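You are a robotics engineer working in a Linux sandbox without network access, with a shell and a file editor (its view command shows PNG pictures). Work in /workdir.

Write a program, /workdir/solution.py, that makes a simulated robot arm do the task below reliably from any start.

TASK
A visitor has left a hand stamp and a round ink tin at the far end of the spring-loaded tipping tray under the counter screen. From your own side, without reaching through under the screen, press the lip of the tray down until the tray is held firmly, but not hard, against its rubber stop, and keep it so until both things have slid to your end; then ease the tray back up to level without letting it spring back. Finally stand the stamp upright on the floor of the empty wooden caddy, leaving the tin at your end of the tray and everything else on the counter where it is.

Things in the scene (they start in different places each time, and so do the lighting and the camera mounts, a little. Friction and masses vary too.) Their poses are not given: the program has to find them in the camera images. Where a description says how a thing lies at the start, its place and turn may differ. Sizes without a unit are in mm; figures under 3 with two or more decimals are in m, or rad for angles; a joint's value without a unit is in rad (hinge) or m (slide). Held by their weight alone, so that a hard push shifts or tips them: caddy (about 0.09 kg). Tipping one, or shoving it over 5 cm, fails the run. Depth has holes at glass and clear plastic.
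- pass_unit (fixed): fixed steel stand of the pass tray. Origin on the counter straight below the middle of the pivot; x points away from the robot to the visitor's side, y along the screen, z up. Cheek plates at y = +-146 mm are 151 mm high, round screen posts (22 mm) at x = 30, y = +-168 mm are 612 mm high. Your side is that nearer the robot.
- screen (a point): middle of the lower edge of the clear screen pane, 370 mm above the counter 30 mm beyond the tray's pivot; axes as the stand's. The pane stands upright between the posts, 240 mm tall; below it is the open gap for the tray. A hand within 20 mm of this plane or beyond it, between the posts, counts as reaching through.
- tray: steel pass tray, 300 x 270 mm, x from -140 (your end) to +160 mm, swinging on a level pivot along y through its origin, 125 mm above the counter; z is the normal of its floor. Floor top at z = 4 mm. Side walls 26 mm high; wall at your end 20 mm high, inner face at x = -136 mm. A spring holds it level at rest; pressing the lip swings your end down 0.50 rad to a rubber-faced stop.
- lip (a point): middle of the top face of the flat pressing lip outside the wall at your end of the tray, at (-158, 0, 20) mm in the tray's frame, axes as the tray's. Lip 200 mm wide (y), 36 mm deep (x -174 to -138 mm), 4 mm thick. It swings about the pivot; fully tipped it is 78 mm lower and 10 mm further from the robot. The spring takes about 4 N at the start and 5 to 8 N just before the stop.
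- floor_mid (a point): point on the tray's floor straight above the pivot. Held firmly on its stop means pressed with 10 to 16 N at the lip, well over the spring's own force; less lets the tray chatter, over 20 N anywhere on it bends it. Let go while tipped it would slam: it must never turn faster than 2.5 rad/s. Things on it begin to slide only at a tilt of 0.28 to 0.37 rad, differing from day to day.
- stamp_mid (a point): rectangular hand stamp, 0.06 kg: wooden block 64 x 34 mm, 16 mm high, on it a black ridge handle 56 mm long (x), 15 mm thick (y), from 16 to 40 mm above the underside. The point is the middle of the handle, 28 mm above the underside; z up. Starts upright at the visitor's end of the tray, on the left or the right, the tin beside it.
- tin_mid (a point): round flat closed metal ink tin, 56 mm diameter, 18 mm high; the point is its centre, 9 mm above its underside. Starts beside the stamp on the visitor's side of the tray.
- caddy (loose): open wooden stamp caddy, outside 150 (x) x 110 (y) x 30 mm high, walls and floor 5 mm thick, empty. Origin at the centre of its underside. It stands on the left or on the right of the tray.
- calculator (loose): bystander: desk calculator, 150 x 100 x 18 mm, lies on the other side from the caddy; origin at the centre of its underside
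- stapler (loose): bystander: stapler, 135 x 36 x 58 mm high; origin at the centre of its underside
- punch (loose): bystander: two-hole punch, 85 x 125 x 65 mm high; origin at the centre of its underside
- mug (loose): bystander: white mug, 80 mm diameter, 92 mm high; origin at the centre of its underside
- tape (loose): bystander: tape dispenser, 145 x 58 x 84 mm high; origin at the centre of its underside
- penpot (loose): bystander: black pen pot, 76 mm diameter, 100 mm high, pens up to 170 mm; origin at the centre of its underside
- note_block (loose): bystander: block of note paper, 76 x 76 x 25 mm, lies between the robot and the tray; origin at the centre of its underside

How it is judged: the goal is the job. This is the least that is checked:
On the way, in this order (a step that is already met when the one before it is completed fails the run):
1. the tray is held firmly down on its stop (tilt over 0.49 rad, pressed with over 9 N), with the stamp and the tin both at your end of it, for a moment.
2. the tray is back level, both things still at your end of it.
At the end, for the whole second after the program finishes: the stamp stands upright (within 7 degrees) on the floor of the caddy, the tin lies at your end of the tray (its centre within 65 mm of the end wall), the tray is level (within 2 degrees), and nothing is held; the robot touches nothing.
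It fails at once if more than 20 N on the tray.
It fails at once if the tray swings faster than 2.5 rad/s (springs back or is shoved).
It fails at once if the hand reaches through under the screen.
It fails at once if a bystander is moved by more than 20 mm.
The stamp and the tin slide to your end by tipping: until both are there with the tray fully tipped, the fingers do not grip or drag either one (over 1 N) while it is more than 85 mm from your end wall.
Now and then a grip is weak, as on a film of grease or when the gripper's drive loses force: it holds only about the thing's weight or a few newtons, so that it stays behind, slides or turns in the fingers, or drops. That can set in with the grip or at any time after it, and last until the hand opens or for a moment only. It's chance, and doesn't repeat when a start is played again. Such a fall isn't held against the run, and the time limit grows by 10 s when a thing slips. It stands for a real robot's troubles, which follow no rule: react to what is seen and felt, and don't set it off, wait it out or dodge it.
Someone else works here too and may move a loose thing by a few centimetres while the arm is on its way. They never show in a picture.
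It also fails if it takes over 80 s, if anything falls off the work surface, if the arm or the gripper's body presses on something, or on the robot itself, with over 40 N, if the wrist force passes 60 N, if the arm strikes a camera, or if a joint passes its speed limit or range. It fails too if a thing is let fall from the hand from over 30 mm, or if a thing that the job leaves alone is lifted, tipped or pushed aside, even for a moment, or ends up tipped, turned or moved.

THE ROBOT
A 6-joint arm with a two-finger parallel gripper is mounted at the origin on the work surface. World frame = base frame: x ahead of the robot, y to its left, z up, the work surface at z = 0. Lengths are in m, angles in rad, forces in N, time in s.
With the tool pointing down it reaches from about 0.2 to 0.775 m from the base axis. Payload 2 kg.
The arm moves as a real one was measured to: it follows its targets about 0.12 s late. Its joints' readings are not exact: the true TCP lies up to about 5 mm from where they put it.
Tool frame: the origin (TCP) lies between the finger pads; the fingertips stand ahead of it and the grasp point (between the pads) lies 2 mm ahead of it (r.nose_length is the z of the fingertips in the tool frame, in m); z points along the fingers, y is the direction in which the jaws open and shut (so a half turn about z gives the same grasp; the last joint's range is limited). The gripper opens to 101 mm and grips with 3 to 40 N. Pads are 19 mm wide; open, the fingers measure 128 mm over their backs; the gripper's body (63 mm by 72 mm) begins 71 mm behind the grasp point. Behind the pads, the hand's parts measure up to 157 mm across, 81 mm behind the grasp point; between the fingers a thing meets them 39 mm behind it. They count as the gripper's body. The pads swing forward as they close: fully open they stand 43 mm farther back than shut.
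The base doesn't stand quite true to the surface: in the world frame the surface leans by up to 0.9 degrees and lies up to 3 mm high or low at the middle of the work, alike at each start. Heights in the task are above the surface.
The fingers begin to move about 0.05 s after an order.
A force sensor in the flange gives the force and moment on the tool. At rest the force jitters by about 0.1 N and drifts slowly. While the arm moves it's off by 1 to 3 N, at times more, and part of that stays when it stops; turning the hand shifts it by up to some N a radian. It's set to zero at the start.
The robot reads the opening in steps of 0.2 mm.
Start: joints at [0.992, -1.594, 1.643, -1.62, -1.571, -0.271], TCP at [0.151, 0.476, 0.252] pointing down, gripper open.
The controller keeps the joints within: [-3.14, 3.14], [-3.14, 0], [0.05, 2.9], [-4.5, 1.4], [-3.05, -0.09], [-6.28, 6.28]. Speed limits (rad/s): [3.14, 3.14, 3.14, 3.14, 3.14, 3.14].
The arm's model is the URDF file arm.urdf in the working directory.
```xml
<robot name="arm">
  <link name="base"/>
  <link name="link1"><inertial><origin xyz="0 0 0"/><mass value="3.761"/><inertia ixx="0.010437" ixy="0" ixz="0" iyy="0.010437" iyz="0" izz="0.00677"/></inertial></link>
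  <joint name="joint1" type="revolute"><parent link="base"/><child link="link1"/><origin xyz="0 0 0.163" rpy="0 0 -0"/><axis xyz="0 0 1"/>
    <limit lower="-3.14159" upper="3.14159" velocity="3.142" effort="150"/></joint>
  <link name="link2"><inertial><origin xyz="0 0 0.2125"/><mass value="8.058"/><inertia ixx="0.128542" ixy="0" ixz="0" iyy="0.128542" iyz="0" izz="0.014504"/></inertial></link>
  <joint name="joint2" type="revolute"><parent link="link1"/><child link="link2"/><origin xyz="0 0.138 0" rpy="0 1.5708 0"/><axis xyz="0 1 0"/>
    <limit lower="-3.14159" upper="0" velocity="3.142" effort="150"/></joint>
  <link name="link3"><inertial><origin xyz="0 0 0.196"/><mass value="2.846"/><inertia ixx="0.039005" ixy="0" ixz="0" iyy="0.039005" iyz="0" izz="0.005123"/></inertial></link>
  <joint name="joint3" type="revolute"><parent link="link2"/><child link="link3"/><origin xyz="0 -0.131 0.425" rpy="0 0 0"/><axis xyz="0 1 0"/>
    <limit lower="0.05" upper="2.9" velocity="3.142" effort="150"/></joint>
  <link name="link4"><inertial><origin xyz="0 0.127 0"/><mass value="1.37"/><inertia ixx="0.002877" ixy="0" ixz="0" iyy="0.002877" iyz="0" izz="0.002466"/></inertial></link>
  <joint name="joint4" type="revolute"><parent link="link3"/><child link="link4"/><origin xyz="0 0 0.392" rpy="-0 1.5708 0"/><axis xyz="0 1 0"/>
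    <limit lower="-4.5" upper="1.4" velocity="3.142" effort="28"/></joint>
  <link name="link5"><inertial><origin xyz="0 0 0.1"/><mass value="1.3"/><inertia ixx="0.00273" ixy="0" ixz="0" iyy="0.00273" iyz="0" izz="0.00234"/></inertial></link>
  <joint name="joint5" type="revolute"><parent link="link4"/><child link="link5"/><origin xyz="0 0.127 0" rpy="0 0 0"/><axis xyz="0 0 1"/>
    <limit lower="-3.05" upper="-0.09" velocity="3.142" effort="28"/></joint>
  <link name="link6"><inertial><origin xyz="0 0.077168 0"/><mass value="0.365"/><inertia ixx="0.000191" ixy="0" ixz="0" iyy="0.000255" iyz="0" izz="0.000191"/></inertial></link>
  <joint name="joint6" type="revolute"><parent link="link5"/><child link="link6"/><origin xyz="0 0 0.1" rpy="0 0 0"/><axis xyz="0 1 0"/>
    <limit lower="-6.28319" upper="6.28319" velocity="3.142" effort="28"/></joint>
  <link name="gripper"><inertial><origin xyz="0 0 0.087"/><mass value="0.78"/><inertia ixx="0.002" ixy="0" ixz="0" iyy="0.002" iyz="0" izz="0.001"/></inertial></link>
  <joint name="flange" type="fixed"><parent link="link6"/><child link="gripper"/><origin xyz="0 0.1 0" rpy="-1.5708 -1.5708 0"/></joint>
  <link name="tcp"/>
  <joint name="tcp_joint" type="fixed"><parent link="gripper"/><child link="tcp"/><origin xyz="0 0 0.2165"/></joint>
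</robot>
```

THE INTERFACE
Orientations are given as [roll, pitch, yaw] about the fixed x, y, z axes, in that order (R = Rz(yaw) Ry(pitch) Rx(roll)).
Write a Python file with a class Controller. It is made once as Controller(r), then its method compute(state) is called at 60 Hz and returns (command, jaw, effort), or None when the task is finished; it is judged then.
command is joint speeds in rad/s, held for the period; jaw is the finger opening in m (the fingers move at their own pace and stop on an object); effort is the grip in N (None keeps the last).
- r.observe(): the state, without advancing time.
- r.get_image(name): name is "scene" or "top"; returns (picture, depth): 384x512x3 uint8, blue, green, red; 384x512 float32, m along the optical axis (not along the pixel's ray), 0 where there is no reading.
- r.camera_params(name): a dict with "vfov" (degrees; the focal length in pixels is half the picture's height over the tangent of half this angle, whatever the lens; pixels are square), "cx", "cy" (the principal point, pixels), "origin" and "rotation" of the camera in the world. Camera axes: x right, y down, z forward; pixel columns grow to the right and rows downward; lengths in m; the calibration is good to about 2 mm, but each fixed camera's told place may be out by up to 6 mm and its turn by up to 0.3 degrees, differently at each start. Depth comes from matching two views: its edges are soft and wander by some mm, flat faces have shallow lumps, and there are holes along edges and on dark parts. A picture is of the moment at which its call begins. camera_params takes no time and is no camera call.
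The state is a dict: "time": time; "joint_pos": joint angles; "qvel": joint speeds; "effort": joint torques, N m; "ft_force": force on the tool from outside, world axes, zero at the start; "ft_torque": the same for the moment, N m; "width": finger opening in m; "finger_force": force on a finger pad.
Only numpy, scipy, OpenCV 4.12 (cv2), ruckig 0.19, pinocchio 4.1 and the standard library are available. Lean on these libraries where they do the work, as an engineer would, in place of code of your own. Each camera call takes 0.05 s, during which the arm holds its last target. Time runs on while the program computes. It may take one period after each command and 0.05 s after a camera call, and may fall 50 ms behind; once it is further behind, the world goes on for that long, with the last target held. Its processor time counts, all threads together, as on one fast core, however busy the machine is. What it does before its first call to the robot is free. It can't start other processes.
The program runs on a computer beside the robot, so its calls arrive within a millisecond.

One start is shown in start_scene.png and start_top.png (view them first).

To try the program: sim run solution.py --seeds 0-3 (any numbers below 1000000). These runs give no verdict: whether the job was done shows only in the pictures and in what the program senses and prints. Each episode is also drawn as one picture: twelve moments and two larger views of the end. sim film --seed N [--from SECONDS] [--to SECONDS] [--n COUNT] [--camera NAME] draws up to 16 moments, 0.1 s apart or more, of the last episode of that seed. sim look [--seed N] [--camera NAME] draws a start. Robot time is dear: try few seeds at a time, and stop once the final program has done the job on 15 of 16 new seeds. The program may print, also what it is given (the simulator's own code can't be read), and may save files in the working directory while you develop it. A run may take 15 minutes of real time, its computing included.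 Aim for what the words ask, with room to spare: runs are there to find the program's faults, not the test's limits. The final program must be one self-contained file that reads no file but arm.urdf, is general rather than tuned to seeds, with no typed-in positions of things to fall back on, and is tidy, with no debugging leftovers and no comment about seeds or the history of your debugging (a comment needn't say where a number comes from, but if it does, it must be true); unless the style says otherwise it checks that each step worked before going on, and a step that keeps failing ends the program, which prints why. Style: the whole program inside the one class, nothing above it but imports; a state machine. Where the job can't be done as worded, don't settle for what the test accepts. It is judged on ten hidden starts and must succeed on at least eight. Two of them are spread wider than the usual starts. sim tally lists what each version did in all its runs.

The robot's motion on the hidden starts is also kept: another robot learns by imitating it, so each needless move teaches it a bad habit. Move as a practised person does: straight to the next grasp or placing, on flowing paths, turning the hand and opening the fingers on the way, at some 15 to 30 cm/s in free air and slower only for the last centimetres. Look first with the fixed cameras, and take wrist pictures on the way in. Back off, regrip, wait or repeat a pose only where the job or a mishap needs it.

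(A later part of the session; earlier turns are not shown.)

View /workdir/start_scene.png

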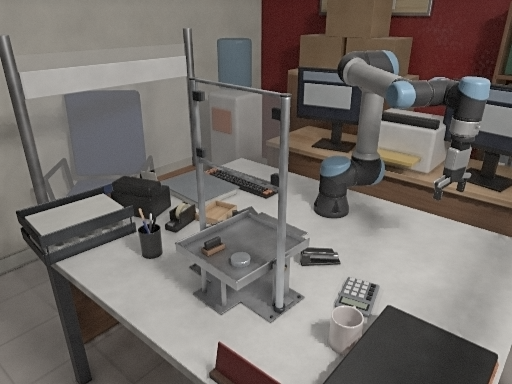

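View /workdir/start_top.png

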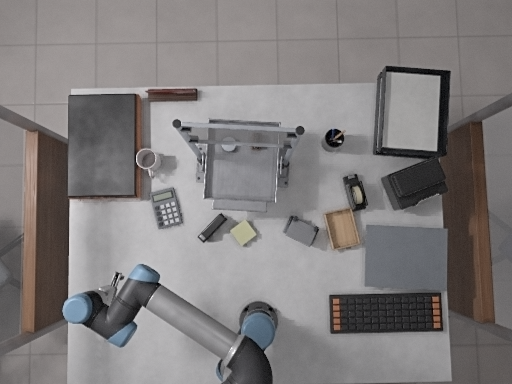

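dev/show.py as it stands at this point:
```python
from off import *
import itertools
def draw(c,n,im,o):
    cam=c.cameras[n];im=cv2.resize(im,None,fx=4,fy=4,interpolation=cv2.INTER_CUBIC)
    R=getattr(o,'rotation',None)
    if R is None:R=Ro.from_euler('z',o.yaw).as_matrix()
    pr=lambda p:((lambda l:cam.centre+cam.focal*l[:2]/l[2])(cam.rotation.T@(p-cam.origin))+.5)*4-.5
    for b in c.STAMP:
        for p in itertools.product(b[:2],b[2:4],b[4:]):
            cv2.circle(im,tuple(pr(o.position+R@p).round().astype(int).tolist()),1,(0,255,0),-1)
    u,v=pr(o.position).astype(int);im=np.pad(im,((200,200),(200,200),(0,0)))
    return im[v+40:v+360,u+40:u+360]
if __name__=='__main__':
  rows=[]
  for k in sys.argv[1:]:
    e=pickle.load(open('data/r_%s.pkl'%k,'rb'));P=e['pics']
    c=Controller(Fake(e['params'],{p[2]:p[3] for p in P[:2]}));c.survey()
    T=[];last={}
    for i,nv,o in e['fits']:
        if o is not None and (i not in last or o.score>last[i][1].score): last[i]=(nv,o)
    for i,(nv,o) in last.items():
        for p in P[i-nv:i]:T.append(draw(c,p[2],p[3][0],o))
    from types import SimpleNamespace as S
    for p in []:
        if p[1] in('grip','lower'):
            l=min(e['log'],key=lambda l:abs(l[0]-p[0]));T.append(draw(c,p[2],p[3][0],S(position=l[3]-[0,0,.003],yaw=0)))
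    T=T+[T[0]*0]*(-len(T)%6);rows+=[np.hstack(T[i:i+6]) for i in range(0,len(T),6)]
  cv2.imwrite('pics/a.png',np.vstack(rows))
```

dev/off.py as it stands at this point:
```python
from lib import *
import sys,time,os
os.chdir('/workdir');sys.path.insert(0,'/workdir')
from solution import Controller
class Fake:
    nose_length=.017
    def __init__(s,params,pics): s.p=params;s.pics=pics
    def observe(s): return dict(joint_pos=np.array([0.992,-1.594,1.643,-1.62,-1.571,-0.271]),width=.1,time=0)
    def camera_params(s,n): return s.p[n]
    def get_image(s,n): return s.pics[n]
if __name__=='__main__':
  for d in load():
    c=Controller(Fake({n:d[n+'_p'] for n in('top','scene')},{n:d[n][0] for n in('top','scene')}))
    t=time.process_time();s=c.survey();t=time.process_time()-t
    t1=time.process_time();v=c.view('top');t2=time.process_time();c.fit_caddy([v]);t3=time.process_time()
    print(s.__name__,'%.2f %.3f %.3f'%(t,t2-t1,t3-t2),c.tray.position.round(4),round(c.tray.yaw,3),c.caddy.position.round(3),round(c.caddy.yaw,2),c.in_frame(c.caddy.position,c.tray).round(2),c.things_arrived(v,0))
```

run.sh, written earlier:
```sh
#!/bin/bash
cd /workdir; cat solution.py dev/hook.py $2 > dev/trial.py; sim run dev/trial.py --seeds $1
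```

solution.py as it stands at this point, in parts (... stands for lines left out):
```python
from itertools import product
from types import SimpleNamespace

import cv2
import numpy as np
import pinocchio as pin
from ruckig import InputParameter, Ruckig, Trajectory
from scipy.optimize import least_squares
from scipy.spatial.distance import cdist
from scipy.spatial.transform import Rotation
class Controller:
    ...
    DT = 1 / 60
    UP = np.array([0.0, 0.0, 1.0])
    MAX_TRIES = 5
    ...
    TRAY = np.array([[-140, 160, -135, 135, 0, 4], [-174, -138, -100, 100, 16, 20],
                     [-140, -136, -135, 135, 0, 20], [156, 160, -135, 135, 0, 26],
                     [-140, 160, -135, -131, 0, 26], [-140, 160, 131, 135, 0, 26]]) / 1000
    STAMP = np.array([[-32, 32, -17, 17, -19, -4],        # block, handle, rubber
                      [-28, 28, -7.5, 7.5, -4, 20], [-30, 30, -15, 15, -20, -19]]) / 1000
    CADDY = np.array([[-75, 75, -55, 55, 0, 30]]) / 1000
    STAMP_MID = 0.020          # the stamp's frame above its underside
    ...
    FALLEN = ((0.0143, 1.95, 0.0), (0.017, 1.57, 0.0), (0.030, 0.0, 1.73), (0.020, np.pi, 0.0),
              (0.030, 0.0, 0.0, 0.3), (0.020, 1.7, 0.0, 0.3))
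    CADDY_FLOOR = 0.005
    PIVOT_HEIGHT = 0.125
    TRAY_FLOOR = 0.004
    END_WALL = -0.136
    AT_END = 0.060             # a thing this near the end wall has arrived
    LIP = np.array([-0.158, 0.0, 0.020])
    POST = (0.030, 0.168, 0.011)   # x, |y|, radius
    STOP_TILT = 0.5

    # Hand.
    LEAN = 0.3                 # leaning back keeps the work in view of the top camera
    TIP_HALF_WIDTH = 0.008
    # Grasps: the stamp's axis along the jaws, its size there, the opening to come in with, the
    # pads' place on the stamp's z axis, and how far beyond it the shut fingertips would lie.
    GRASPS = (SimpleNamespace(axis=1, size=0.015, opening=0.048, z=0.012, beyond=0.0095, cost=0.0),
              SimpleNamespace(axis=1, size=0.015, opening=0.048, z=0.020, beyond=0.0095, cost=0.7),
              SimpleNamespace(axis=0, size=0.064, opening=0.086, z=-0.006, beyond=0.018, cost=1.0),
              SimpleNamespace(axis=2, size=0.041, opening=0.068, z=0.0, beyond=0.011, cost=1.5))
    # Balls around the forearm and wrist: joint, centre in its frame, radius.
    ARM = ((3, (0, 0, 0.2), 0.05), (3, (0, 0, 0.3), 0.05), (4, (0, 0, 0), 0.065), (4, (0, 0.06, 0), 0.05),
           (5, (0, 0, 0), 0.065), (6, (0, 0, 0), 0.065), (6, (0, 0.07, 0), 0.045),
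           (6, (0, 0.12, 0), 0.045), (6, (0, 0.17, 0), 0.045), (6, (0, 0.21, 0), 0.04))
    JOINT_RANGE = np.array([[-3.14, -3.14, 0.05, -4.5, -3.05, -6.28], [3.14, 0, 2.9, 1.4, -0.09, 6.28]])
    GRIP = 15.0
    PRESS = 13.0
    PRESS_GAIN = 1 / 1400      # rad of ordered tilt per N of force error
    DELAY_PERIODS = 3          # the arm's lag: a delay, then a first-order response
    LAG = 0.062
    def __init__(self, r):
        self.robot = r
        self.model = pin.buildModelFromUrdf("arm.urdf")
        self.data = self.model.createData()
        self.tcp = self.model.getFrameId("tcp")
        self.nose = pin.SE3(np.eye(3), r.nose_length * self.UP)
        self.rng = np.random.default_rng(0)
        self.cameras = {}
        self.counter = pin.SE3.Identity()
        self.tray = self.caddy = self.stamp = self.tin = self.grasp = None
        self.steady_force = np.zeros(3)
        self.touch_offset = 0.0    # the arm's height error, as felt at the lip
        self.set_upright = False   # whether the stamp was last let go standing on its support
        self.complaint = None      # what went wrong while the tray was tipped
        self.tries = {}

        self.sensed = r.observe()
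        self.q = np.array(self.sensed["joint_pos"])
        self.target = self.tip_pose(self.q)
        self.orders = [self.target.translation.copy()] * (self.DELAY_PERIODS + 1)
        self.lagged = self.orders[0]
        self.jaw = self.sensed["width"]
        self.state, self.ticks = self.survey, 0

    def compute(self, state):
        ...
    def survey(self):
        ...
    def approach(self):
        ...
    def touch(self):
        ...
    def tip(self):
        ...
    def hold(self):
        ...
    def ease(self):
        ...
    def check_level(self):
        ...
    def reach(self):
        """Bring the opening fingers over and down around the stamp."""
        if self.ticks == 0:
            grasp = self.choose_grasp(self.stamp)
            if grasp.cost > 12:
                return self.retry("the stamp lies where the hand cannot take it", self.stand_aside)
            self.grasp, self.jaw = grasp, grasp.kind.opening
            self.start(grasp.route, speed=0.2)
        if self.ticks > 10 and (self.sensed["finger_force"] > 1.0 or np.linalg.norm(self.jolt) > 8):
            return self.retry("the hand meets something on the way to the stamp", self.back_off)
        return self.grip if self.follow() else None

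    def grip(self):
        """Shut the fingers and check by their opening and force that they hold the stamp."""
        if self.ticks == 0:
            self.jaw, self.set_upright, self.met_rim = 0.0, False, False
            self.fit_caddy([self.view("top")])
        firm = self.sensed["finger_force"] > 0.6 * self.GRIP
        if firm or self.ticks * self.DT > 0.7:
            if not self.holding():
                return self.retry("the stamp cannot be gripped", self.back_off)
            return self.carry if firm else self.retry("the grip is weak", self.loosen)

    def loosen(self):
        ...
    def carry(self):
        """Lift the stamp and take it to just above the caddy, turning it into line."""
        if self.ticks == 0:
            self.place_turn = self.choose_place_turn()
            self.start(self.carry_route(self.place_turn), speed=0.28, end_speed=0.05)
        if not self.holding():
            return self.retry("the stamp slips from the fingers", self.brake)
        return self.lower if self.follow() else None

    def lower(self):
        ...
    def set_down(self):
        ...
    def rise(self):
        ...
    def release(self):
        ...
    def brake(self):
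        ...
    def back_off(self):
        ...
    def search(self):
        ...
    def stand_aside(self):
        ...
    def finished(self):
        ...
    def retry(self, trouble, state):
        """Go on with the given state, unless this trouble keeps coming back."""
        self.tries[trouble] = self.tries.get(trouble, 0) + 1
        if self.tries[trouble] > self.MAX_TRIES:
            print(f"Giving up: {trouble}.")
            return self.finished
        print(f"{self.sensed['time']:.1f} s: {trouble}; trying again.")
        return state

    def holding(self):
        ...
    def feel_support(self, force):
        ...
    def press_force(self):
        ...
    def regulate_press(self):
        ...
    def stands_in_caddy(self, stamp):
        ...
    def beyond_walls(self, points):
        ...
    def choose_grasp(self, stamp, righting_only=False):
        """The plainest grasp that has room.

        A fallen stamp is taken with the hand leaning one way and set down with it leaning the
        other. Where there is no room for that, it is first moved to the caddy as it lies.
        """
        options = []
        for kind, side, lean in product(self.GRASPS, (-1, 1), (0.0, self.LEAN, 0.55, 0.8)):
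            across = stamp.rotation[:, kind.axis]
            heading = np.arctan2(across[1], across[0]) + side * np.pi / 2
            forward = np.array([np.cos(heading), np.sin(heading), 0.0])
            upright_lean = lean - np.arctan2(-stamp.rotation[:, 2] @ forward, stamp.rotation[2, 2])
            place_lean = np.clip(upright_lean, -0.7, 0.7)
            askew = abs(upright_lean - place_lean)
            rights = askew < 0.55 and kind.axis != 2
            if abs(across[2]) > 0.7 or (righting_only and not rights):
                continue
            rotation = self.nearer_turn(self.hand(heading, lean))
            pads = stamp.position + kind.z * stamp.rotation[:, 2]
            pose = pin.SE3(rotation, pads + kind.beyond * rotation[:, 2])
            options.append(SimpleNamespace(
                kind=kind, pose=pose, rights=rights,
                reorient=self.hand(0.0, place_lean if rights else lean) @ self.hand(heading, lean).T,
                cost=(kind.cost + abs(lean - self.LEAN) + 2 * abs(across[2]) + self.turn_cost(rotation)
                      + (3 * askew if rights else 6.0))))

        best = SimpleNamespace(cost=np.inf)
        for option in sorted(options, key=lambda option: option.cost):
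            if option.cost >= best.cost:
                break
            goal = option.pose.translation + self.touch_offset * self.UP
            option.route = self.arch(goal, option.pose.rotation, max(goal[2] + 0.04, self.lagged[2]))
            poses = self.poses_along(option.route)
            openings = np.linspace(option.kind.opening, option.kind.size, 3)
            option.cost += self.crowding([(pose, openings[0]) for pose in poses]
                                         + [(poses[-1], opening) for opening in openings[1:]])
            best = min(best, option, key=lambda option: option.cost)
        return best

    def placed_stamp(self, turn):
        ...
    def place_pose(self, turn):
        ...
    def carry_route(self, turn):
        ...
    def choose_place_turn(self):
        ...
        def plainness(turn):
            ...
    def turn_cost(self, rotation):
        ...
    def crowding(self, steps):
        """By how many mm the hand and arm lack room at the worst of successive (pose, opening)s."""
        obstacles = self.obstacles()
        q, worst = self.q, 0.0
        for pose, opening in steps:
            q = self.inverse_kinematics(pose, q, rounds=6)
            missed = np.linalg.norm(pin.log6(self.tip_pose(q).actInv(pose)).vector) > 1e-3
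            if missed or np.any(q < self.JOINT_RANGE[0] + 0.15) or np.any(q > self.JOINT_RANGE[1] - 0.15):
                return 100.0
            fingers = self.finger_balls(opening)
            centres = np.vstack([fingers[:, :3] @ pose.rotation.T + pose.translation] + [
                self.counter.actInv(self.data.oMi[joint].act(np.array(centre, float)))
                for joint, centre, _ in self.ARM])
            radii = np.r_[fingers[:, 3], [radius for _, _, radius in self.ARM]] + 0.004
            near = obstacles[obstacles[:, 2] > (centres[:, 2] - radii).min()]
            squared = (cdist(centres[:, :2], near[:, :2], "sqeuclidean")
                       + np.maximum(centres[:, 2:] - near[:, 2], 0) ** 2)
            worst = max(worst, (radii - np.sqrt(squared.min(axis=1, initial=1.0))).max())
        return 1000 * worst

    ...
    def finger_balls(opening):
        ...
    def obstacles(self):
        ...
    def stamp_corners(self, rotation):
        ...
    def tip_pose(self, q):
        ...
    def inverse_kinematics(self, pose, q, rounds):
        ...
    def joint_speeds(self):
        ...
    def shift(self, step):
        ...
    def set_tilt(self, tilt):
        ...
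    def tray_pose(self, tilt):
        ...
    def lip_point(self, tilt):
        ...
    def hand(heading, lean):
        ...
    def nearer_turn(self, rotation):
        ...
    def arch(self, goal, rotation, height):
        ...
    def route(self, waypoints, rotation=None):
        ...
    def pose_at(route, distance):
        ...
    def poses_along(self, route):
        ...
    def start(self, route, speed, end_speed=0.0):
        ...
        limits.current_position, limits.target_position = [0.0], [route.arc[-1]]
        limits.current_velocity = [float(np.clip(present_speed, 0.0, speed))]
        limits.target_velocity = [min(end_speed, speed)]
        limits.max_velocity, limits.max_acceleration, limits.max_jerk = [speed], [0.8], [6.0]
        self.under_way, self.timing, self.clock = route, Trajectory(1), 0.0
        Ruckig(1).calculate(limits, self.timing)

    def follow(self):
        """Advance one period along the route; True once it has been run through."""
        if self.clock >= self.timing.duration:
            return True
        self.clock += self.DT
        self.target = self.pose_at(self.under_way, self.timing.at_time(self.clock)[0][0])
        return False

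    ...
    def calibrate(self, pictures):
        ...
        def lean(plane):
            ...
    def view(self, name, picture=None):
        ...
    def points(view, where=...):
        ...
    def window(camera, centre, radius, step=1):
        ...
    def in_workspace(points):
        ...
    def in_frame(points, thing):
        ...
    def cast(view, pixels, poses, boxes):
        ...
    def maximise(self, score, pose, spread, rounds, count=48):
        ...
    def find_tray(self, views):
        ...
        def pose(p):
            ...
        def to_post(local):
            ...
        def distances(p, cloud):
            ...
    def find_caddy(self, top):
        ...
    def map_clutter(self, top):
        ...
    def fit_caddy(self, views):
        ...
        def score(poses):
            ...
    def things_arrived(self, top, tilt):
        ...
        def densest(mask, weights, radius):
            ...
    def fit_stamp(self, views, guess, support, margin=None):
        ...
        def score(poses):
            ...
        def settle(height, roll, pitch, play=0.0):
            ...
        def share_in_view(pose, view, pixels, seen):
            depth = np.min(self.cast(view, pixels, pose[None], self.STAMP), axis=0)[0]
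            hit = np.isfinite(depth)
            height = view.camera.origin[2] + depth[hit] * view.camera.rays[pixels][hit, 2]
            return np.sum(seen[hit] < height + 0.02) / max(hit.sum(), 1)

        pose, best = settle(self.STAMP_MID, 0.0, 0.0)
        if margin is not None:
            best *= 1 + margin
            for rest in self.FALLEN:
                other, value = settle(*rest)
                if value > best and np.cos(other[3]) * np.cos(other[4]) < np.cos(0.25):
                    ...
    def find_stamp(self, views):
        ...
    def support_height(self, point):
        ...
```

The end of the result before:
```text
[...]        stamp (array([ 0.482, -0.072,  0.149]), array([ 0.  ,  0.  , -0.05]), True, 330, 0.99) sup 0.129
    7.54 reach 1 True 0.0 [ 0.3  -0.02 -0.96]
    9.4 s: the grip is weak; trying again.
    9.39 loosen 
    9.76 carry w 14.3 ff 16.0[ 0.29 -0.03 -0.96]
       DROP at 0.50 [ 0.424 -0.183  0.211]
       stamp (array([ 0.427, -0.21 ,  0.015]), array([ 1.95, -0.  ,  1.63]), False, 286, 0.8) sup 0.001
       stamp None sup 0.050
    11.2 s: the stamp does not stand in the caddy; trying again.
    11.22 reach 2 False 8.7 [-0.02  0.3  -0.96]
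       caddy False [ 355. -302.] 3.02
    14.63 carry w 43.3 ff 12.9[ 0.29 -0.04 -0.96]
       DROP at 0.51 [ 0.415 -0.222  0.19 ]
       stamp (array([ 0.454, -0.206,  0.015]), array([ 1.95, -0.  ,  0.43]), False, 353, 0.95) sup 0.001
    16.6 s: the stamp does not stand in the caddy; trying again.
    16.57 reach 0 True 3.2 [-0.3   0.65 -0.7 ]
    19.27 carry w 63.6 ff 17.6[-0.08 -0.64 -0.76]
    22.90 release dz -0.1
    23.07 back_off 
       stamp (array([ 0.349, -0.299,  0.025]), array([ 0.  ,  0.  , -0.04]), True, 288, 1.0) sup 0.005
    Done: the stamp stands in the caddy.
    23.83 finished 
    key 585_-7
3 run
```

```bash
cd /workdir/dev; python show.py 618_16; cat > t9.py <<'E'
from off import *
import pinocchio as pin
np.set_printoptions(precision=1,suppress=True,linewidth=200)
for k in sys.argv[1:]:
  e=pickle.load(open('data/r_%s.pkl'%k,'rb'));P=e['pics'];L=e['log']
  c=Controller(Fake(e['params'],{p[2]:p[3] for p in P[:2]}));c.survey();print(c.tray)
  i=[l[1] for l in L].index('tip');print('touch',c.in_frame(L[i][3],c.tray)*1e3)
  for i in range(1,len(L)):
    if L[i][1]=='back_off' and L[i-1][1] in('reach','grip'):
        for l in L[i-4:i+5:2]:print('%.2f'%l[0],l[1],c.in_frame(l[2],c.tray)*1e3,c.in_frame(l[3],c.tray)*1e3,l[3][2]*1e3//1,l[4],'%.1f %.1f'%(l[5]*1e3,l[6]))
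        print()
E
python t9.py 605_-66 618_16
```

View /workdir/pics/a.png

```text
namespace(position=array([ 0.6, -0.1,  0.1]), yaw=np.float64(-0.02809379725967924))
touch [-158.   -0.   25.]
11.86 grip [-101.2  -96.    32.1] [-101.2  -96.    32.1] 157.0 [-3.7 -7.9  1.8] 32.4 0.5
11.89 grip [-101.2  -96.    32.1] [-101.2  -96.    32.1] 157.0 [-3.2 -8.2  3.1] 28.3 1.9
11.93 back_off [-101.2  -96.    32.1] [-101.   -96.2   32.4] 157.0 [-2.1 -6.2  4.9] 24.6 14.9
11.96 back_off [-101.2  -96.    32.2] [-101.   -96.2   32.5] 157.0 [-2.5 -7.   4.1] 24.2 13.2
11.99 back_off [-101.3  -95.9   32.7] [-101.   -96.2   32.5] 157.0 [-2.6 -6.   2.7] 25.5 2.1

13.99 grip [-107.9  -94.2   28.4] [-108.   -94.1   28.5] 153.0 [-2.1 -5.4  0.9] 40.9 0.1
14.03 grip [-107.9  -94.2   28.4] [-107.9  -94.1   28.5] 153.0 [-2.1 -5.7  1.1] 36.6 0.1
14.06 back_off [-107.9  -94.2   28.5] [-107.9  -94.2   28.5] 153.0 [-2.9 -5.9  3.7] 33.3 15.2
14.09 back_off [-108.   -94.2   28.6] [-107.8  -94.2   28.6] 153.0 [-3.1 -5.8  3. ] 33.1 14.0
14.12 back_off [-108.   -94.2   29.1] [-107.9  -94.2   28.6] 153.0 [-2.7 -5.6  0.8] 34.4 0.6

16.12 grip [-107.8  -95.4   28.2] [-107.8  -95.4   28.3] 153.0 [-1.8 -5.5  1.1] 40.9 0.0
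16.16 grip [-107.8  -95.4   28.2] [-107.8  -95.4   28.3] 153.0 [-1.5 -5.6  0.5] 36.6 0.0
16.19 back_off [-107.8  -95.4   28.3] [-107.8  -95.4   28.3] 153.0 [-2.6 -5.7  3.8] 32.9 16.1
16.23 back_off [-107.8  -95.4   28.5] [-107.7  -95.5   28.4] 153.0 [-2.6 -5.3  2.8] 32.9 15.1
16.26 back_off [-107.9  -95.4   28.9] [-107.7  -95.4   28.4] 153.0 [-2.  -5.6  0.3] 34.2 0.5

18.23 grip [-106.3  -98.3   28.3] [-106.3  -98.2   28.4] 153.0 [-1.3 -4.8  0.6] 40.9 0.2
18.27 grip [-106.3  -98.3   28.3] [-106.3  -98.2   28.4] 153.0 [-1.3 -4.4  0.9] 36.6 0.2
18.30 back_off [-106.3  -98.3   28.4] [-106.2  -98.3   28.4] 153.0 [-1.6 -4.7  2.4] 33.9 13.6
18.33 back_off [-106.3  -98.3   28.5] [-106.2  -98.3   28.5] 153.0 [-1.9 -4.4  2.7] 33.9 13.0
18.37 back_off [-106.3  -98.3   29. ] [-106.2  -98.3   28.5] 153.0 [-1.5 -5.1  0.4] 35.0 0.7

20.41 grip [-104.   -99.5   28.4] [-104.   -99.5   28.5] 153.0 [-1.7 -5.2  1.3] 40.9 0.0
20.44 grip [-104.   -99.5   28.4] [-104.   -99.5   28.4] 153.0 [-1.7 -4.8  1.3] 36.6 0.2
20.48 back_off [-104.   -99.5   28.5] [-103.9  -99.5   28.4] 153.0 [-2.6 -5.5  4.5] 33.1 15.0
20.51 back_off [-104.   -99.5   28.6] [-103.9  -99.5   28.6] 153.0 [-2.9 -5.   3.8] 33.1 13.6
20.54 back_off [-104.1  -99.5   29. ] [-103.9  -99.5   28.6] 153.0 [-1.9 -5.2  1.3] 34.4 0.7

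namespace(position=array([0.6, 0. , 0.1]), yaw=np.float64(-0.0035213481115967567))
touch [-158.     0.    23.8]
13.72 reach [-240.9 -337.3 -119.2] [-241.  -337.2 -111.1] 13.0 [ 0.9 -0.6  1.3] 85.9 0.0
13.76 reach [-240.9 -337.3 -119.5] [-241.  -337.2 -113.9] 11.0 [ 1.1 -0.2  1.5] 85.9 0.0
13.79 back_off [-240.9 -337.3 -116.4] [-241.  -337.1 -116. ] 9.0 [ 0.3 -0.1  3.5] 85.9 1.3
13.82 back_off [-240.9 -337.3 -116.2] [-240.7 -337.4 -117. ] 7.0 [-1.1  2.4 20. ] 86.1 8.6
13.86 back_off [-241.  -337.4 -115.8] [-240.4 -337.5 -117. ] 7.0 [-0.9  2.8 16.2] 86.1 6.8

15.62 reach [-240.3 -339.2 -119.1] [-240.4 -339.  -109.8] 15.0 [-0.1 -0.   0.8] 85.9 0.0
15.66 reach [-240.3 -339.2 -119.4] [-240.4 -339.  -113. ] 11.0 [0.1 0.5 1.1] 85.9 0.0
15.69 back_off [-240.3 -339.2 -115.8] [-240.4 -339.  -115.4] 9.0 [-0.4  0.5  2.7] 85.9 1.2
15.72 back_off [-240.3 -339.2 -115.7] [-240.  -339.2 -116.6] 8.0 [-1.9  4.4 26. ] 86.1 12.4
15.76 back_off [-240.3 -339.3 -115.3] [-239.7 -339.3 -116.5] 8.0 [-1.4  4.4 18.7] 86.1 8.7

18.76 reach [-242.  -355.9 -112.7] [-241.9 -355.9  -98.8] 26.0 [-0.3 -3.6 -3.1] 85.9 0.0
18.79 reach [-242.  -355.9 -114. ] [-242.  -355.9 -103.2] 21.0 [-1.2 -3.9 -3.2] 85.9 0.0
18.82 back_off [-242.  -355.9 -107.5] [-242.1 -355.9 -106.7] 18.0 [-1.4 -2.3  5.3] 86.1 4.8
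18.86 back_off [-242.  -355.8 -107.4] [-241.9 -355.9 -109.3] 15.0 [ 2.7 -3.3 -0.5] 85.9 1.7
18.89 back_off [-242.  -355.7 -106.9] [-242.  -355.9 -110.1] 14.0 [ 1.1 -3.4 -1. ] 86.1 1.3

22.52 reach [-238.4 -329.5 -111.6] [-238.4 -329.6  -98. ] 26.0 [-0.1  1.2  4.4] 85.9 0.0
22.55 reach [-238.4 -329.5 -113.4] [-238.4 -329.5 -101.9] 23.0 [-0.2  1.1  4.4] 85.9 0.0
22.58 back_off [-238.4 -329.5 -106.3] [-238.4 -329.5 -105.4] 19.0 [-3.1 -1.3 11.5] 85.9 5.3
22.62 back_off [-238.4 -329.6 -106.2] [-237.7 -329.4 -107.2] 17.0 [-1.9 -0.3 57.9] 86.3 27.5
22.65 back_off [-238.5 -329.8 -105.7] [-237.2 -329.4 -107.1] 17.0 [-1.   1.9 40.4] 86.3 18.2

26.33 reach [-233.  -339.8 -108.5] [-232.9 -339.9  -94.9] 30.0 [ 0.2 -8.   4.1] 68.1 0.0
26.37 reach [-233.  -339.8 -110.4] [-232.9 -339.9  -98.8] 26.0 [ 0.3 -7.2  4.8] 68.1 0.0
26.40 back_off [-233.  -339.8 -103.1] [-232.9 -339.9 -102.3] 22.0 [-0.1 -3.9  9.4] 68.1 2.6
26.43 back_off [-233.  -339.7 -103. ] [-232.8 -339.7 -105.1] 19.0 [ 1.5 -5.2  7.1] 68.1 1.8
26.47 back_off [-233.2 -339.7 -102.6] [-232.9 -339.5 -106.3] 18.0 [ 0.3 -5.7  5.8] 68.1 1.5
```

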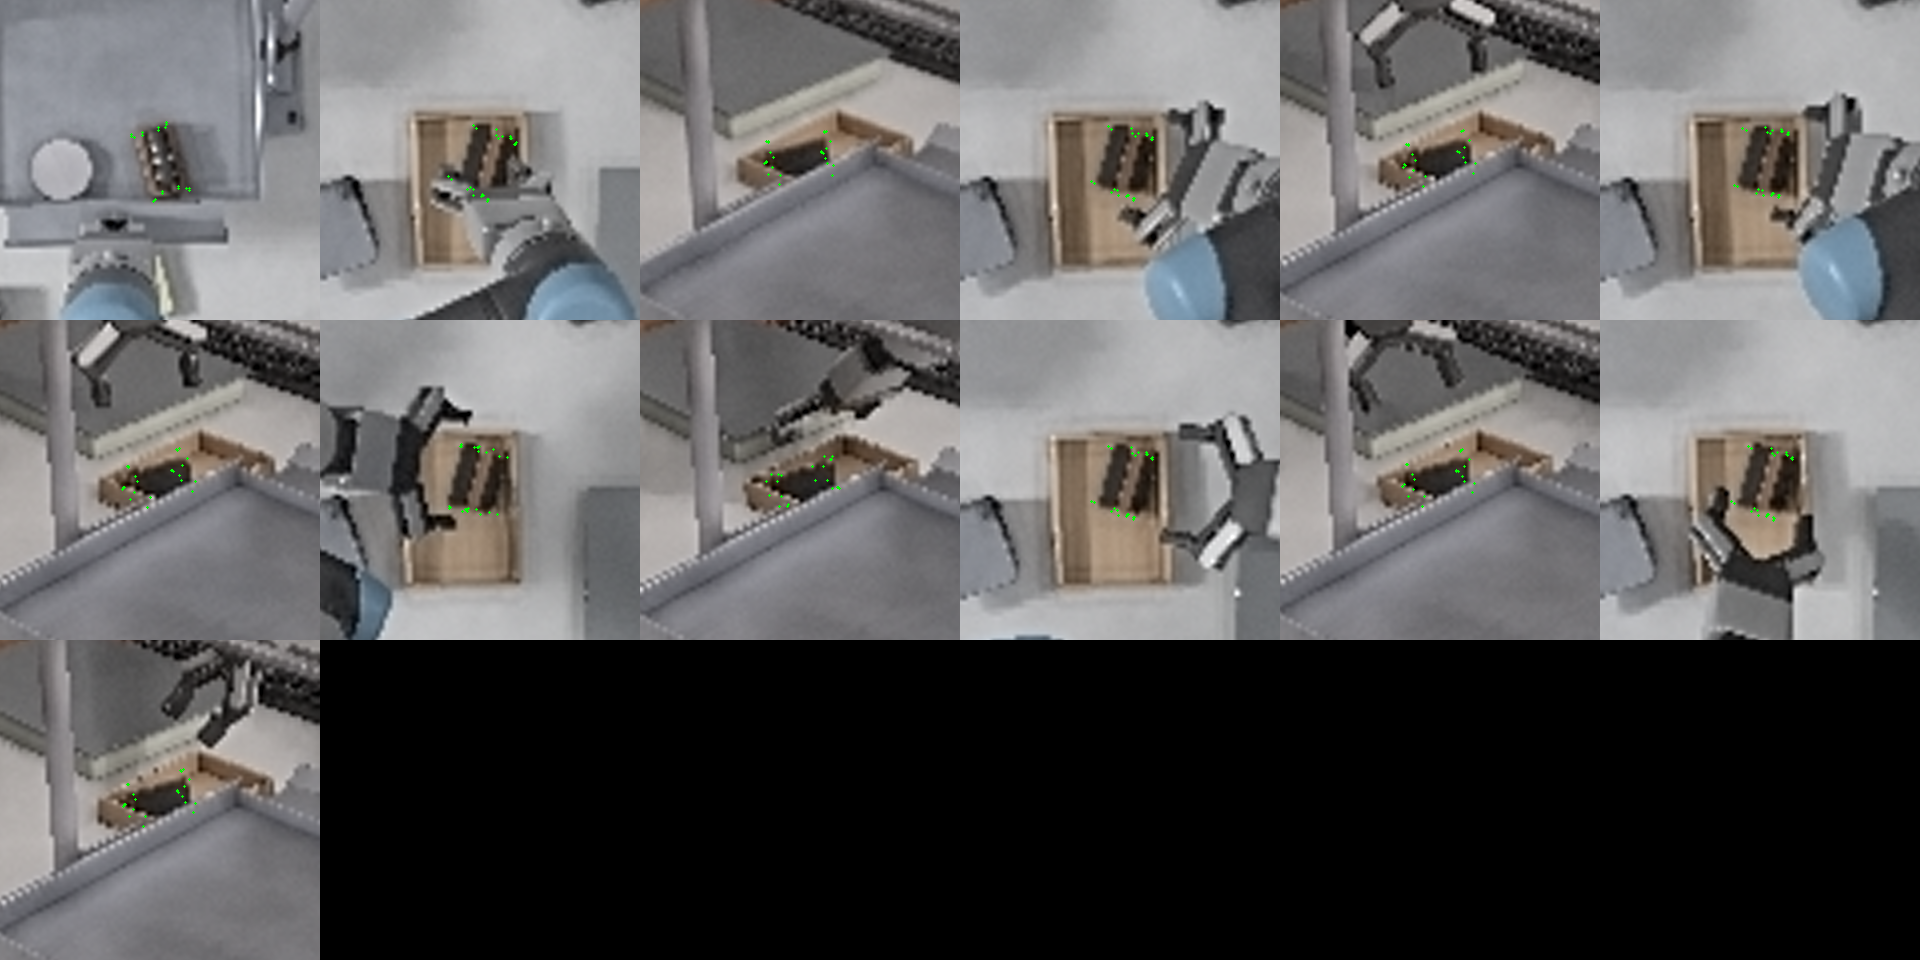

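```bash
cd /workdir; python - <<'E'
s=open('/workdir/solution.py').read()
def rep(a,b):
    global s
    assert s.count(a)==1,(s.count(a),a); s=s.replace(a,b)
i=s.index("    # Grasps:");j=s.index("    # Balls around the forearm")
s=s[:i]+'''    # Grasps: the stamp's axis along the jaws, its size there, the opening to come in with, the
    # pads' place on the stamp's z axis, and how far beyond it the shut fingertips would lie.
    Grasp = namedtuple("Grasp", "axis size opening z beyond cost")
    GRASPS = (Grasp(1, 0.015, 0.048, 0.012, 0.0095, 0.0),     # by the handle
              Grasp(1, 0.015, 0.048, 0.020, 0.0095, 0.7),     # by the top of the handle
              Grasp(0, 0.064, 0.086, -0.006, 0.018, 1.0),     # by the ends
              Grasp(2, 0.041, 0.068, 0.0, 0.011, 1.5),        # lying, by underside and handle
              Grasp(2, 0.016, 0.042, -0.012, -0.007, 2.5))    # lying, by the block's upper edge
'''+s[j:]
rep("from itertools","from collections import Counter, namedtuple\nfrom itertools")
rep("        self.tries = {}\n","        self.tries, self.failed_grasps = Counter(), Counter()\n")
rep("self.tries[trouble] = self.tries.get(trouble, 0) + 1","self.tries[trouble] += 1")
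rep('''            return self.retry("the hand meets something on the way to the stamp", self.back_off)
        return self.grip if self.follow() else None''','''            self.failed_grasps[self.grasp.kind] += 1
            return self.retry("the hand meets something on the way to the stamp", self.back_off)
        left = np.linalg.norm(self.under_way.path[-1] - self.target.translation)
        pace = np.interp(left, (0.025, 0.055), (0.3, 1.0)) if self.grasp.cost > 0.6 else 1.0
        return self.grip if self.follow(pace) else None''')
rep('''        """Bring the opening fingers over and down around the stamp."""''','''        """Bring the opening fingers over and down around the stamp, warily if the grasp is awkward."""''')
rep('''                return self.retry("the stamp cannot be gripped"''','''                self.failed_grasps[self.grasp.kind] += 1
                return self.retry("the stamp cannot be gripped"''')
rep("def follow(self):","def follow(self, pace=1.0):")
rep("self.clock += self.DT","self.clock += pace * self.DT")
rep("+ (3 * askew if rights else 6.0))))","+ (3 * askew if rights else 6.0) + 2.5 * self.failed_grasps[kind])))")
rep("if grasp.cost > 12:","if grasp.cost > 13:")
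rep("in self.ARM]] + 0.004","in self.ARM]] + 0.005")
rep("        obstacles = self.obstacles()\n","        obstacles = self.obstacles() + self.touch_offset * self.UP\n")
rep('''            self.place_turn = self.choose''','''            self.failed_grasps.clear()
            self.place_turn = self.choose''')
rep("< np.cos(0.25):","< np.cos(0.2):")
open('/workdir/solution.py','w').write(s)
E
mv data/r_* data/old/
F='drawn|approach|touch $|check_level|set_down|printed| hold $| tip |caddy True| grip $|lower $|brake|slips from|ease tilt|does not stand in the caddy; |back_off|stand_aside'
dev/run.sh 23 dev/dropA.py | grep -v -E "$F"; dev/run.sh 29 dev/dropA.py | grep -v -E "$F";  dev/run.sh 31-34 dev/dropA.py | grep -v -E "$F"
```

```text
seed 23: ran (26.06 s, 1.43 s of it while the program computed)
  peaks (forces smoothed over 0.04 s; joint_speed as a share of its limit): {'wrist_N': 13.17, 'joint_speed': 0.4}; upsets: ['caddy was moved 27 mm at 4.0 s']
       stamp (array([ 0.501, -0.117,  0.149]), array([ 0.  ,  0.  , -0.09]), True, 348, 0.99) sup 0.129
    7.78 reach 1 True 0.0 [ 0.29 -0.03 -0.96]
    9.23 carry w 14.3 ff 15.1[ 0.3   0.01 -0.96]
       DROP at 0.30 [ 0.498 -0.128  0.19 ]
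       stamp (array([ 0.487, -0.155,  0.15 ]), array([ 0.  , -0.  ,  0.02]), True, 791, 0.96) sup 0.130
       stamp (array([ 0.488, -0.155,  0.154]), array([ 0.04,  0.3 , -0.01]), False, 822, 0.91) sup 0.127
    10.27 reach 1 True 0.1 [ 0.3  -0.01 -0.96]
    11.8 s: the stamp cannot be gripped; trying again.
       stamp (array([ 0.488, -0.156,  0.148]), array([ 0.  , -0.  ,  0.13]), True, 651, 0.99) sup 0.128
    12.60 reach 1 True 0.7 [ 0.29  0.04 -0.96]
    14.90 carry w 14.5 ff 17.2[ 0.3   0.02 -0.96]
       DROP at 0.28 [ 0.489 -0.159  0.187]
       caddy False [ 394. -308.] 0.06
       stamp (array([ 0.482, -0.175,  0.15 ]), array([ 0.  , -0.  ,  0.11]), True, 787, 0.91) sup 0.130
       stamp (array([ 0.481, -0.176,  0.148]), array([ 0.  , -0.  ,  0.11]), True, 817, 0.92) sup 0.128
    15.87 reach 1 True 0.7 [ 0.29  0.03 -0.96]
    18.2 s: the stamp cannot be gripped; trying again.
       stamp (array([ 0.485, -0.176,  0.155]), array([0.04, 0.4 , 0.01]), False, 719, 0.91) sup 0.129
    19.03 reach 1 True 0.1 [ 0.3  -0.   -0.96]
    20.55 carry w 14.5 ff 17.1[ 0.64  0.04 -0.77]
    23.42 release dz -3.8
       stamp (array([ 0.391, -0.305,  0.025]), array([ 0.  , -0.  ,  0.03]), True, 267, 0.89) sup 0.005
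       stamp None sup 0.001
    Done: the stamp stands in the caddy.
    24.35 finished 
    key 605_-66
1 run
seed 29: ran (37.87 s, 1.28 s of it while the program computed)
  peaks (forces smoothed over 0.04 s; joint_speed as a share of its limit): {'wrist_N': 13.33, 'joint_speed': 0.68}
       stamp (array([ 0.515, -0.025,  0.149]), array([ 0.  ,  0.  , -2.84]), True, 382, 1.0) sup 0.129
    7.47 reach 1 True 0.1 [ 0.28  0.09 -0.96]
    8.87 carry w 14.3 ff 14.3[ 0.3  -0.   -0.96]
       DROP at 0.62 [ 0.406 -0.219  0.208]
       stamp (array([ 0.373, -0.322,  0.019]), array([ 1.95, -0.  ,  1.94]), False, 463, 0.66) sup 0.005
    10.7 s: the stamp cannot be seen clearly; trying again.
       stamp (array([ 0.364, -0.323,  0.019]), array([ 1.95,  0.  , -1.18]), False, 547, 1.0) sup 0.005
    11.79 reach 2 False 8.6 [ 0.11 -0.27 -0.96]
    15.35 carry w 44.3 ff 10.1[ 0.3   0.   -0.96]
       DROP at 0.11 [ 0.365 -0.326  0.013]
       stamp (array([ 0.363, -0.334,  0.022]), array([ 1.57,  0.  , -0.33]), False, 303, 0.79) sup 0.005
       stamp (array([ 0.376, -0.317,  0.019]), array([ 1.95, -0.  ,  1.96]), False, 352, 0.64) sup 0.005
    16.9 s: the stamp cannot be seen clearly; trying again.
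       stamp (array([ 0.363, -0.318,  0.019]), array([ 1.95,  0.  , -1.22]), False, 538, 0.96) sup 0.005
    18.84 reach 2 False 8.6 [ 0.1  -0.28 -0.96]
    22.46 carry w 44.1 ff 9.6[ 0.3   0.   -0.96]
    25.77 release dz 0.6
       stamp (array([ 0.353, -0.299,  0.022]), array([ 1.57,  0.  , -0.06]), False, 414, 0.76) sup 0.005
    26.73 reach 0 True 2.2 [ 0.04  0.72 -0.7 ]
    31.12 carry w 63.8 ff 14.1[-0.   -0.64 -0.76]
    35.23 release dz -5.4
       stamp (array([ 0.351, -0.302,  0.025]), array([ 0.  ,  0.  , -0.03]), True, 519, 1.0) sup 0.005
    Done: the stamp stands in the caddy.
    36.16 finished 
    key 618_16
1 run
seed 31: ran (18.93 s, 0.92 s of it while the program computed)
  peaks (forces smoothed over 0.04 s; joint_speed as a share of its limit): {'wrist_N': 13.01, 'joint_speed': 0.55}; upsets: ['caddy was moved 18 mm at 11.8 s']
       stamp (array([0.503, 0.023, 0.149]), array([ 0.  ,  0.  , -0.02]), True, 321, 0.99) sup 0.129
    6.95 reach 1 True 0.0 [ 0.3  -0.01 -0.96]
    8.37 carry w 14.3 ff 14.8[ 0.29 -0.04 -0.96]
       DROP at 0.50 [0.444 0.214 0.206]
       stamp (array([0.411, 0.227, 0.017]), array([ 1.57, -0.  ,  0.05]), False, 698, 0.99) sup 0.000
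    10.10 reach 0 False 7.4 [ 0.02 -0.3  -0.96]
    14.38 carry w 63.6 ff 16.7[-0.04 -0.29 -0.96]
       DROP at 0.78 [0.381 0.399 0.107]
       stamp (array([0.412, 0.478, 0.025]), array([ 0.  , -0.  ,  0.45]), True, 97, 0.94) sup 0.005
       stamp (array([0.379, 0.475, 0.025]), array([ 0.  , -0.  ,  2.95]), True, 462, 0.98) sup 0.005
    Done: the stamp stands in the caddy.
    16.96 finished 
    key 604_81
seed 32: ran (18.24 s, 2.33 s of it while the program computed)
  peaks (forces smoothed over 0.04 s; joint_speed as a share of its limit): {'wrist_N': 13.1, 'joint_speed': 0.23}
       stamp (array([0.492, 0.144, 0.149]), array([ 0., -0.,  3.]), True, 337, 0.99) sup 0.129
    7.72 reach 1 True 0.0 [ 0.29 -0.04 -0.96]
    9.15 carry w 14.3 ff 15.7[ 0.3  -0.01 -0.96]
       DROP at 0.40 [0.475 0.176 0.196]
       stamp (array([0.427, 0.126, 0.026]), array([ 0.  ,  0.  , -2.68]), True, 73, 0.41) sup 0.006
       stamp None sup 0.129
    10.3 s: the stamp cannot be seen clearly; trying again.
       stamp (array([0.43 , 0.133, 0.027]), array([ 0.  ,  0.  , -2.61]), True, 91, 0.3) sup 0.007
    11.6 s: the stamp cannot be seen clearly; trying again.
       stamp None sup 0.008
    12.7 s: the stamp cannot be seen clearly; trying again.
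       stamp (array([0.429, 0.133, 0.027]), array([ 0.  , -0.  ,  0.66]), True, 81, 0.28) sup 0.007
       stamp None sup -0.002
    13.7 s: the stamp cannot be seen clearly; trying again.
       stamp None sup 0.007
       stamp None sup 0.126
    15.0 s: the stamp cannot be seen clearly; trying again.
       stamp None sup 0.007
       stamp None sup 0.114
    Giving up: the stamp cannot be seen clearly.
    16.26 finished 
    key 591_87
seed 33: ran (22.32 s, 0.9 s of it while the program computed)
  peaks (forces smoothed over 0.04 s; joint_speed as a share of its limit): {'wrist_N': 13.24, 'joint_speed': 0.3}; upsets: ['caddy was moved 18 mm at 14.0 s']
       stamp (array([ 0.497, -0.139,  0.149]), array([ 0.  , -0.  ,  2.88]), True, 347, 0.99) sup 0.129
    8.02 reach 1 True 0.1 [ 0.29 -0.08 -0.96]
    9.47 carry w 14.3 ff 15.6[ 0.29 -0.04 -0.96]
       DROP at 0.34 [ 0.485 -0.019  0.204]
       stamp (array([0.489, 0.022, 0.157]), array([ 0.08, -0.28,  2.96]), False, 947, 0.89) sup 0.127
    10.92 reach 1 True 0.2 [ 0.29 -0.05 -0.96]
    12.46 carry w 14.5 ff 16.6[ 0.55 -0.07 -0.83]
       DROP at 0.59 [0.46  0.239 0.212]
       stamp (array([0.373, 0.287, 0.022]), array([ 0. , -0. ,  2.7]), True, 703, 0.99) sup 0.002
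    14.26 reach 1 True 0.8 [ 0.27 -0.13 -0.96]
    17.35 carry w 13.9 ff 15.8[ 0.29 -0.03 -0.96]
    19.62 release dz 2.3
       stamp (array([0.447, 0.363, 0.025]), array([ 0.  , -0.  ,  3.03]), True, 704, 0.98) sup 0.005
    Done: the stamp stands in the caddy.
    20.57 finished 
    key 601_-92
seed 34: ran (22.43 s, 1.07 s of it while the program computed)
  peaks (forces smoothed over 0.04 s; joint_speed as a share of its limit): {'wrist_N': 13.11, 'joint_speed': 0.42}
       stamp (array([ 0.555, -0.064,  0.149]), array([ 0.  ,  0.  , -0.12]), True, 318, 0.99) sup 0.129
    7.32 reach 1 True 0.0 [ 0.29 -0.03 -0.96]
    8.77 carry w 14.3 ff 15.5[ 0.29 -0.06 -0.96]
       DROP at 0.26 [ 0.555 -0.049  0.191]
       stamp (array([ 0.55 , -0.016,  0.15 ]), array([ 0.  , -0.  ,  0.12]), True, 746, 0.93) sup 0.130
    9.82 reach 1 True 0.1 [ 0.29  0.04 -0.96]
    11.2 s: the stamp cannot be gripped; trying again.
       stamp (array([ 0.551, -0.02 ,  0.15 ]), array([ 0.  , -0.  ,  0.16]), True, 653, 0.98) sup 0.130
    11.98 reach 1 True 0.7 [ 0.29  0.05 -0.96]
    14.28 carry w 14.3 ff 16.8[ 0.29 -0.06 -0.96]
       DROP at 0.20 [ 0.554 -0.019  0.179]
       stamp (array([ 0.557, -0.02 ,  0.15 ]), array([ 0.  , -0.  ,  0.07]), True, 677, 0.97) sup 0.130
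    15.20 reach 1 True 0.0 [ 0.29  0.02 -0.96]
    16.85 carry w 14.3 ff 15.6[ 0.29 -0.06 -0.96]
    19.75 release dz 1.1
       stamp (array([0.501, 0.242, 0.025]), array([ 0.  , -0.  ,  2.94]), True, 728, 0.98) sup 0.005
    Done: the stamp stands in the caddy.
    20.70 finished 
    key 659_-4
4 run
```

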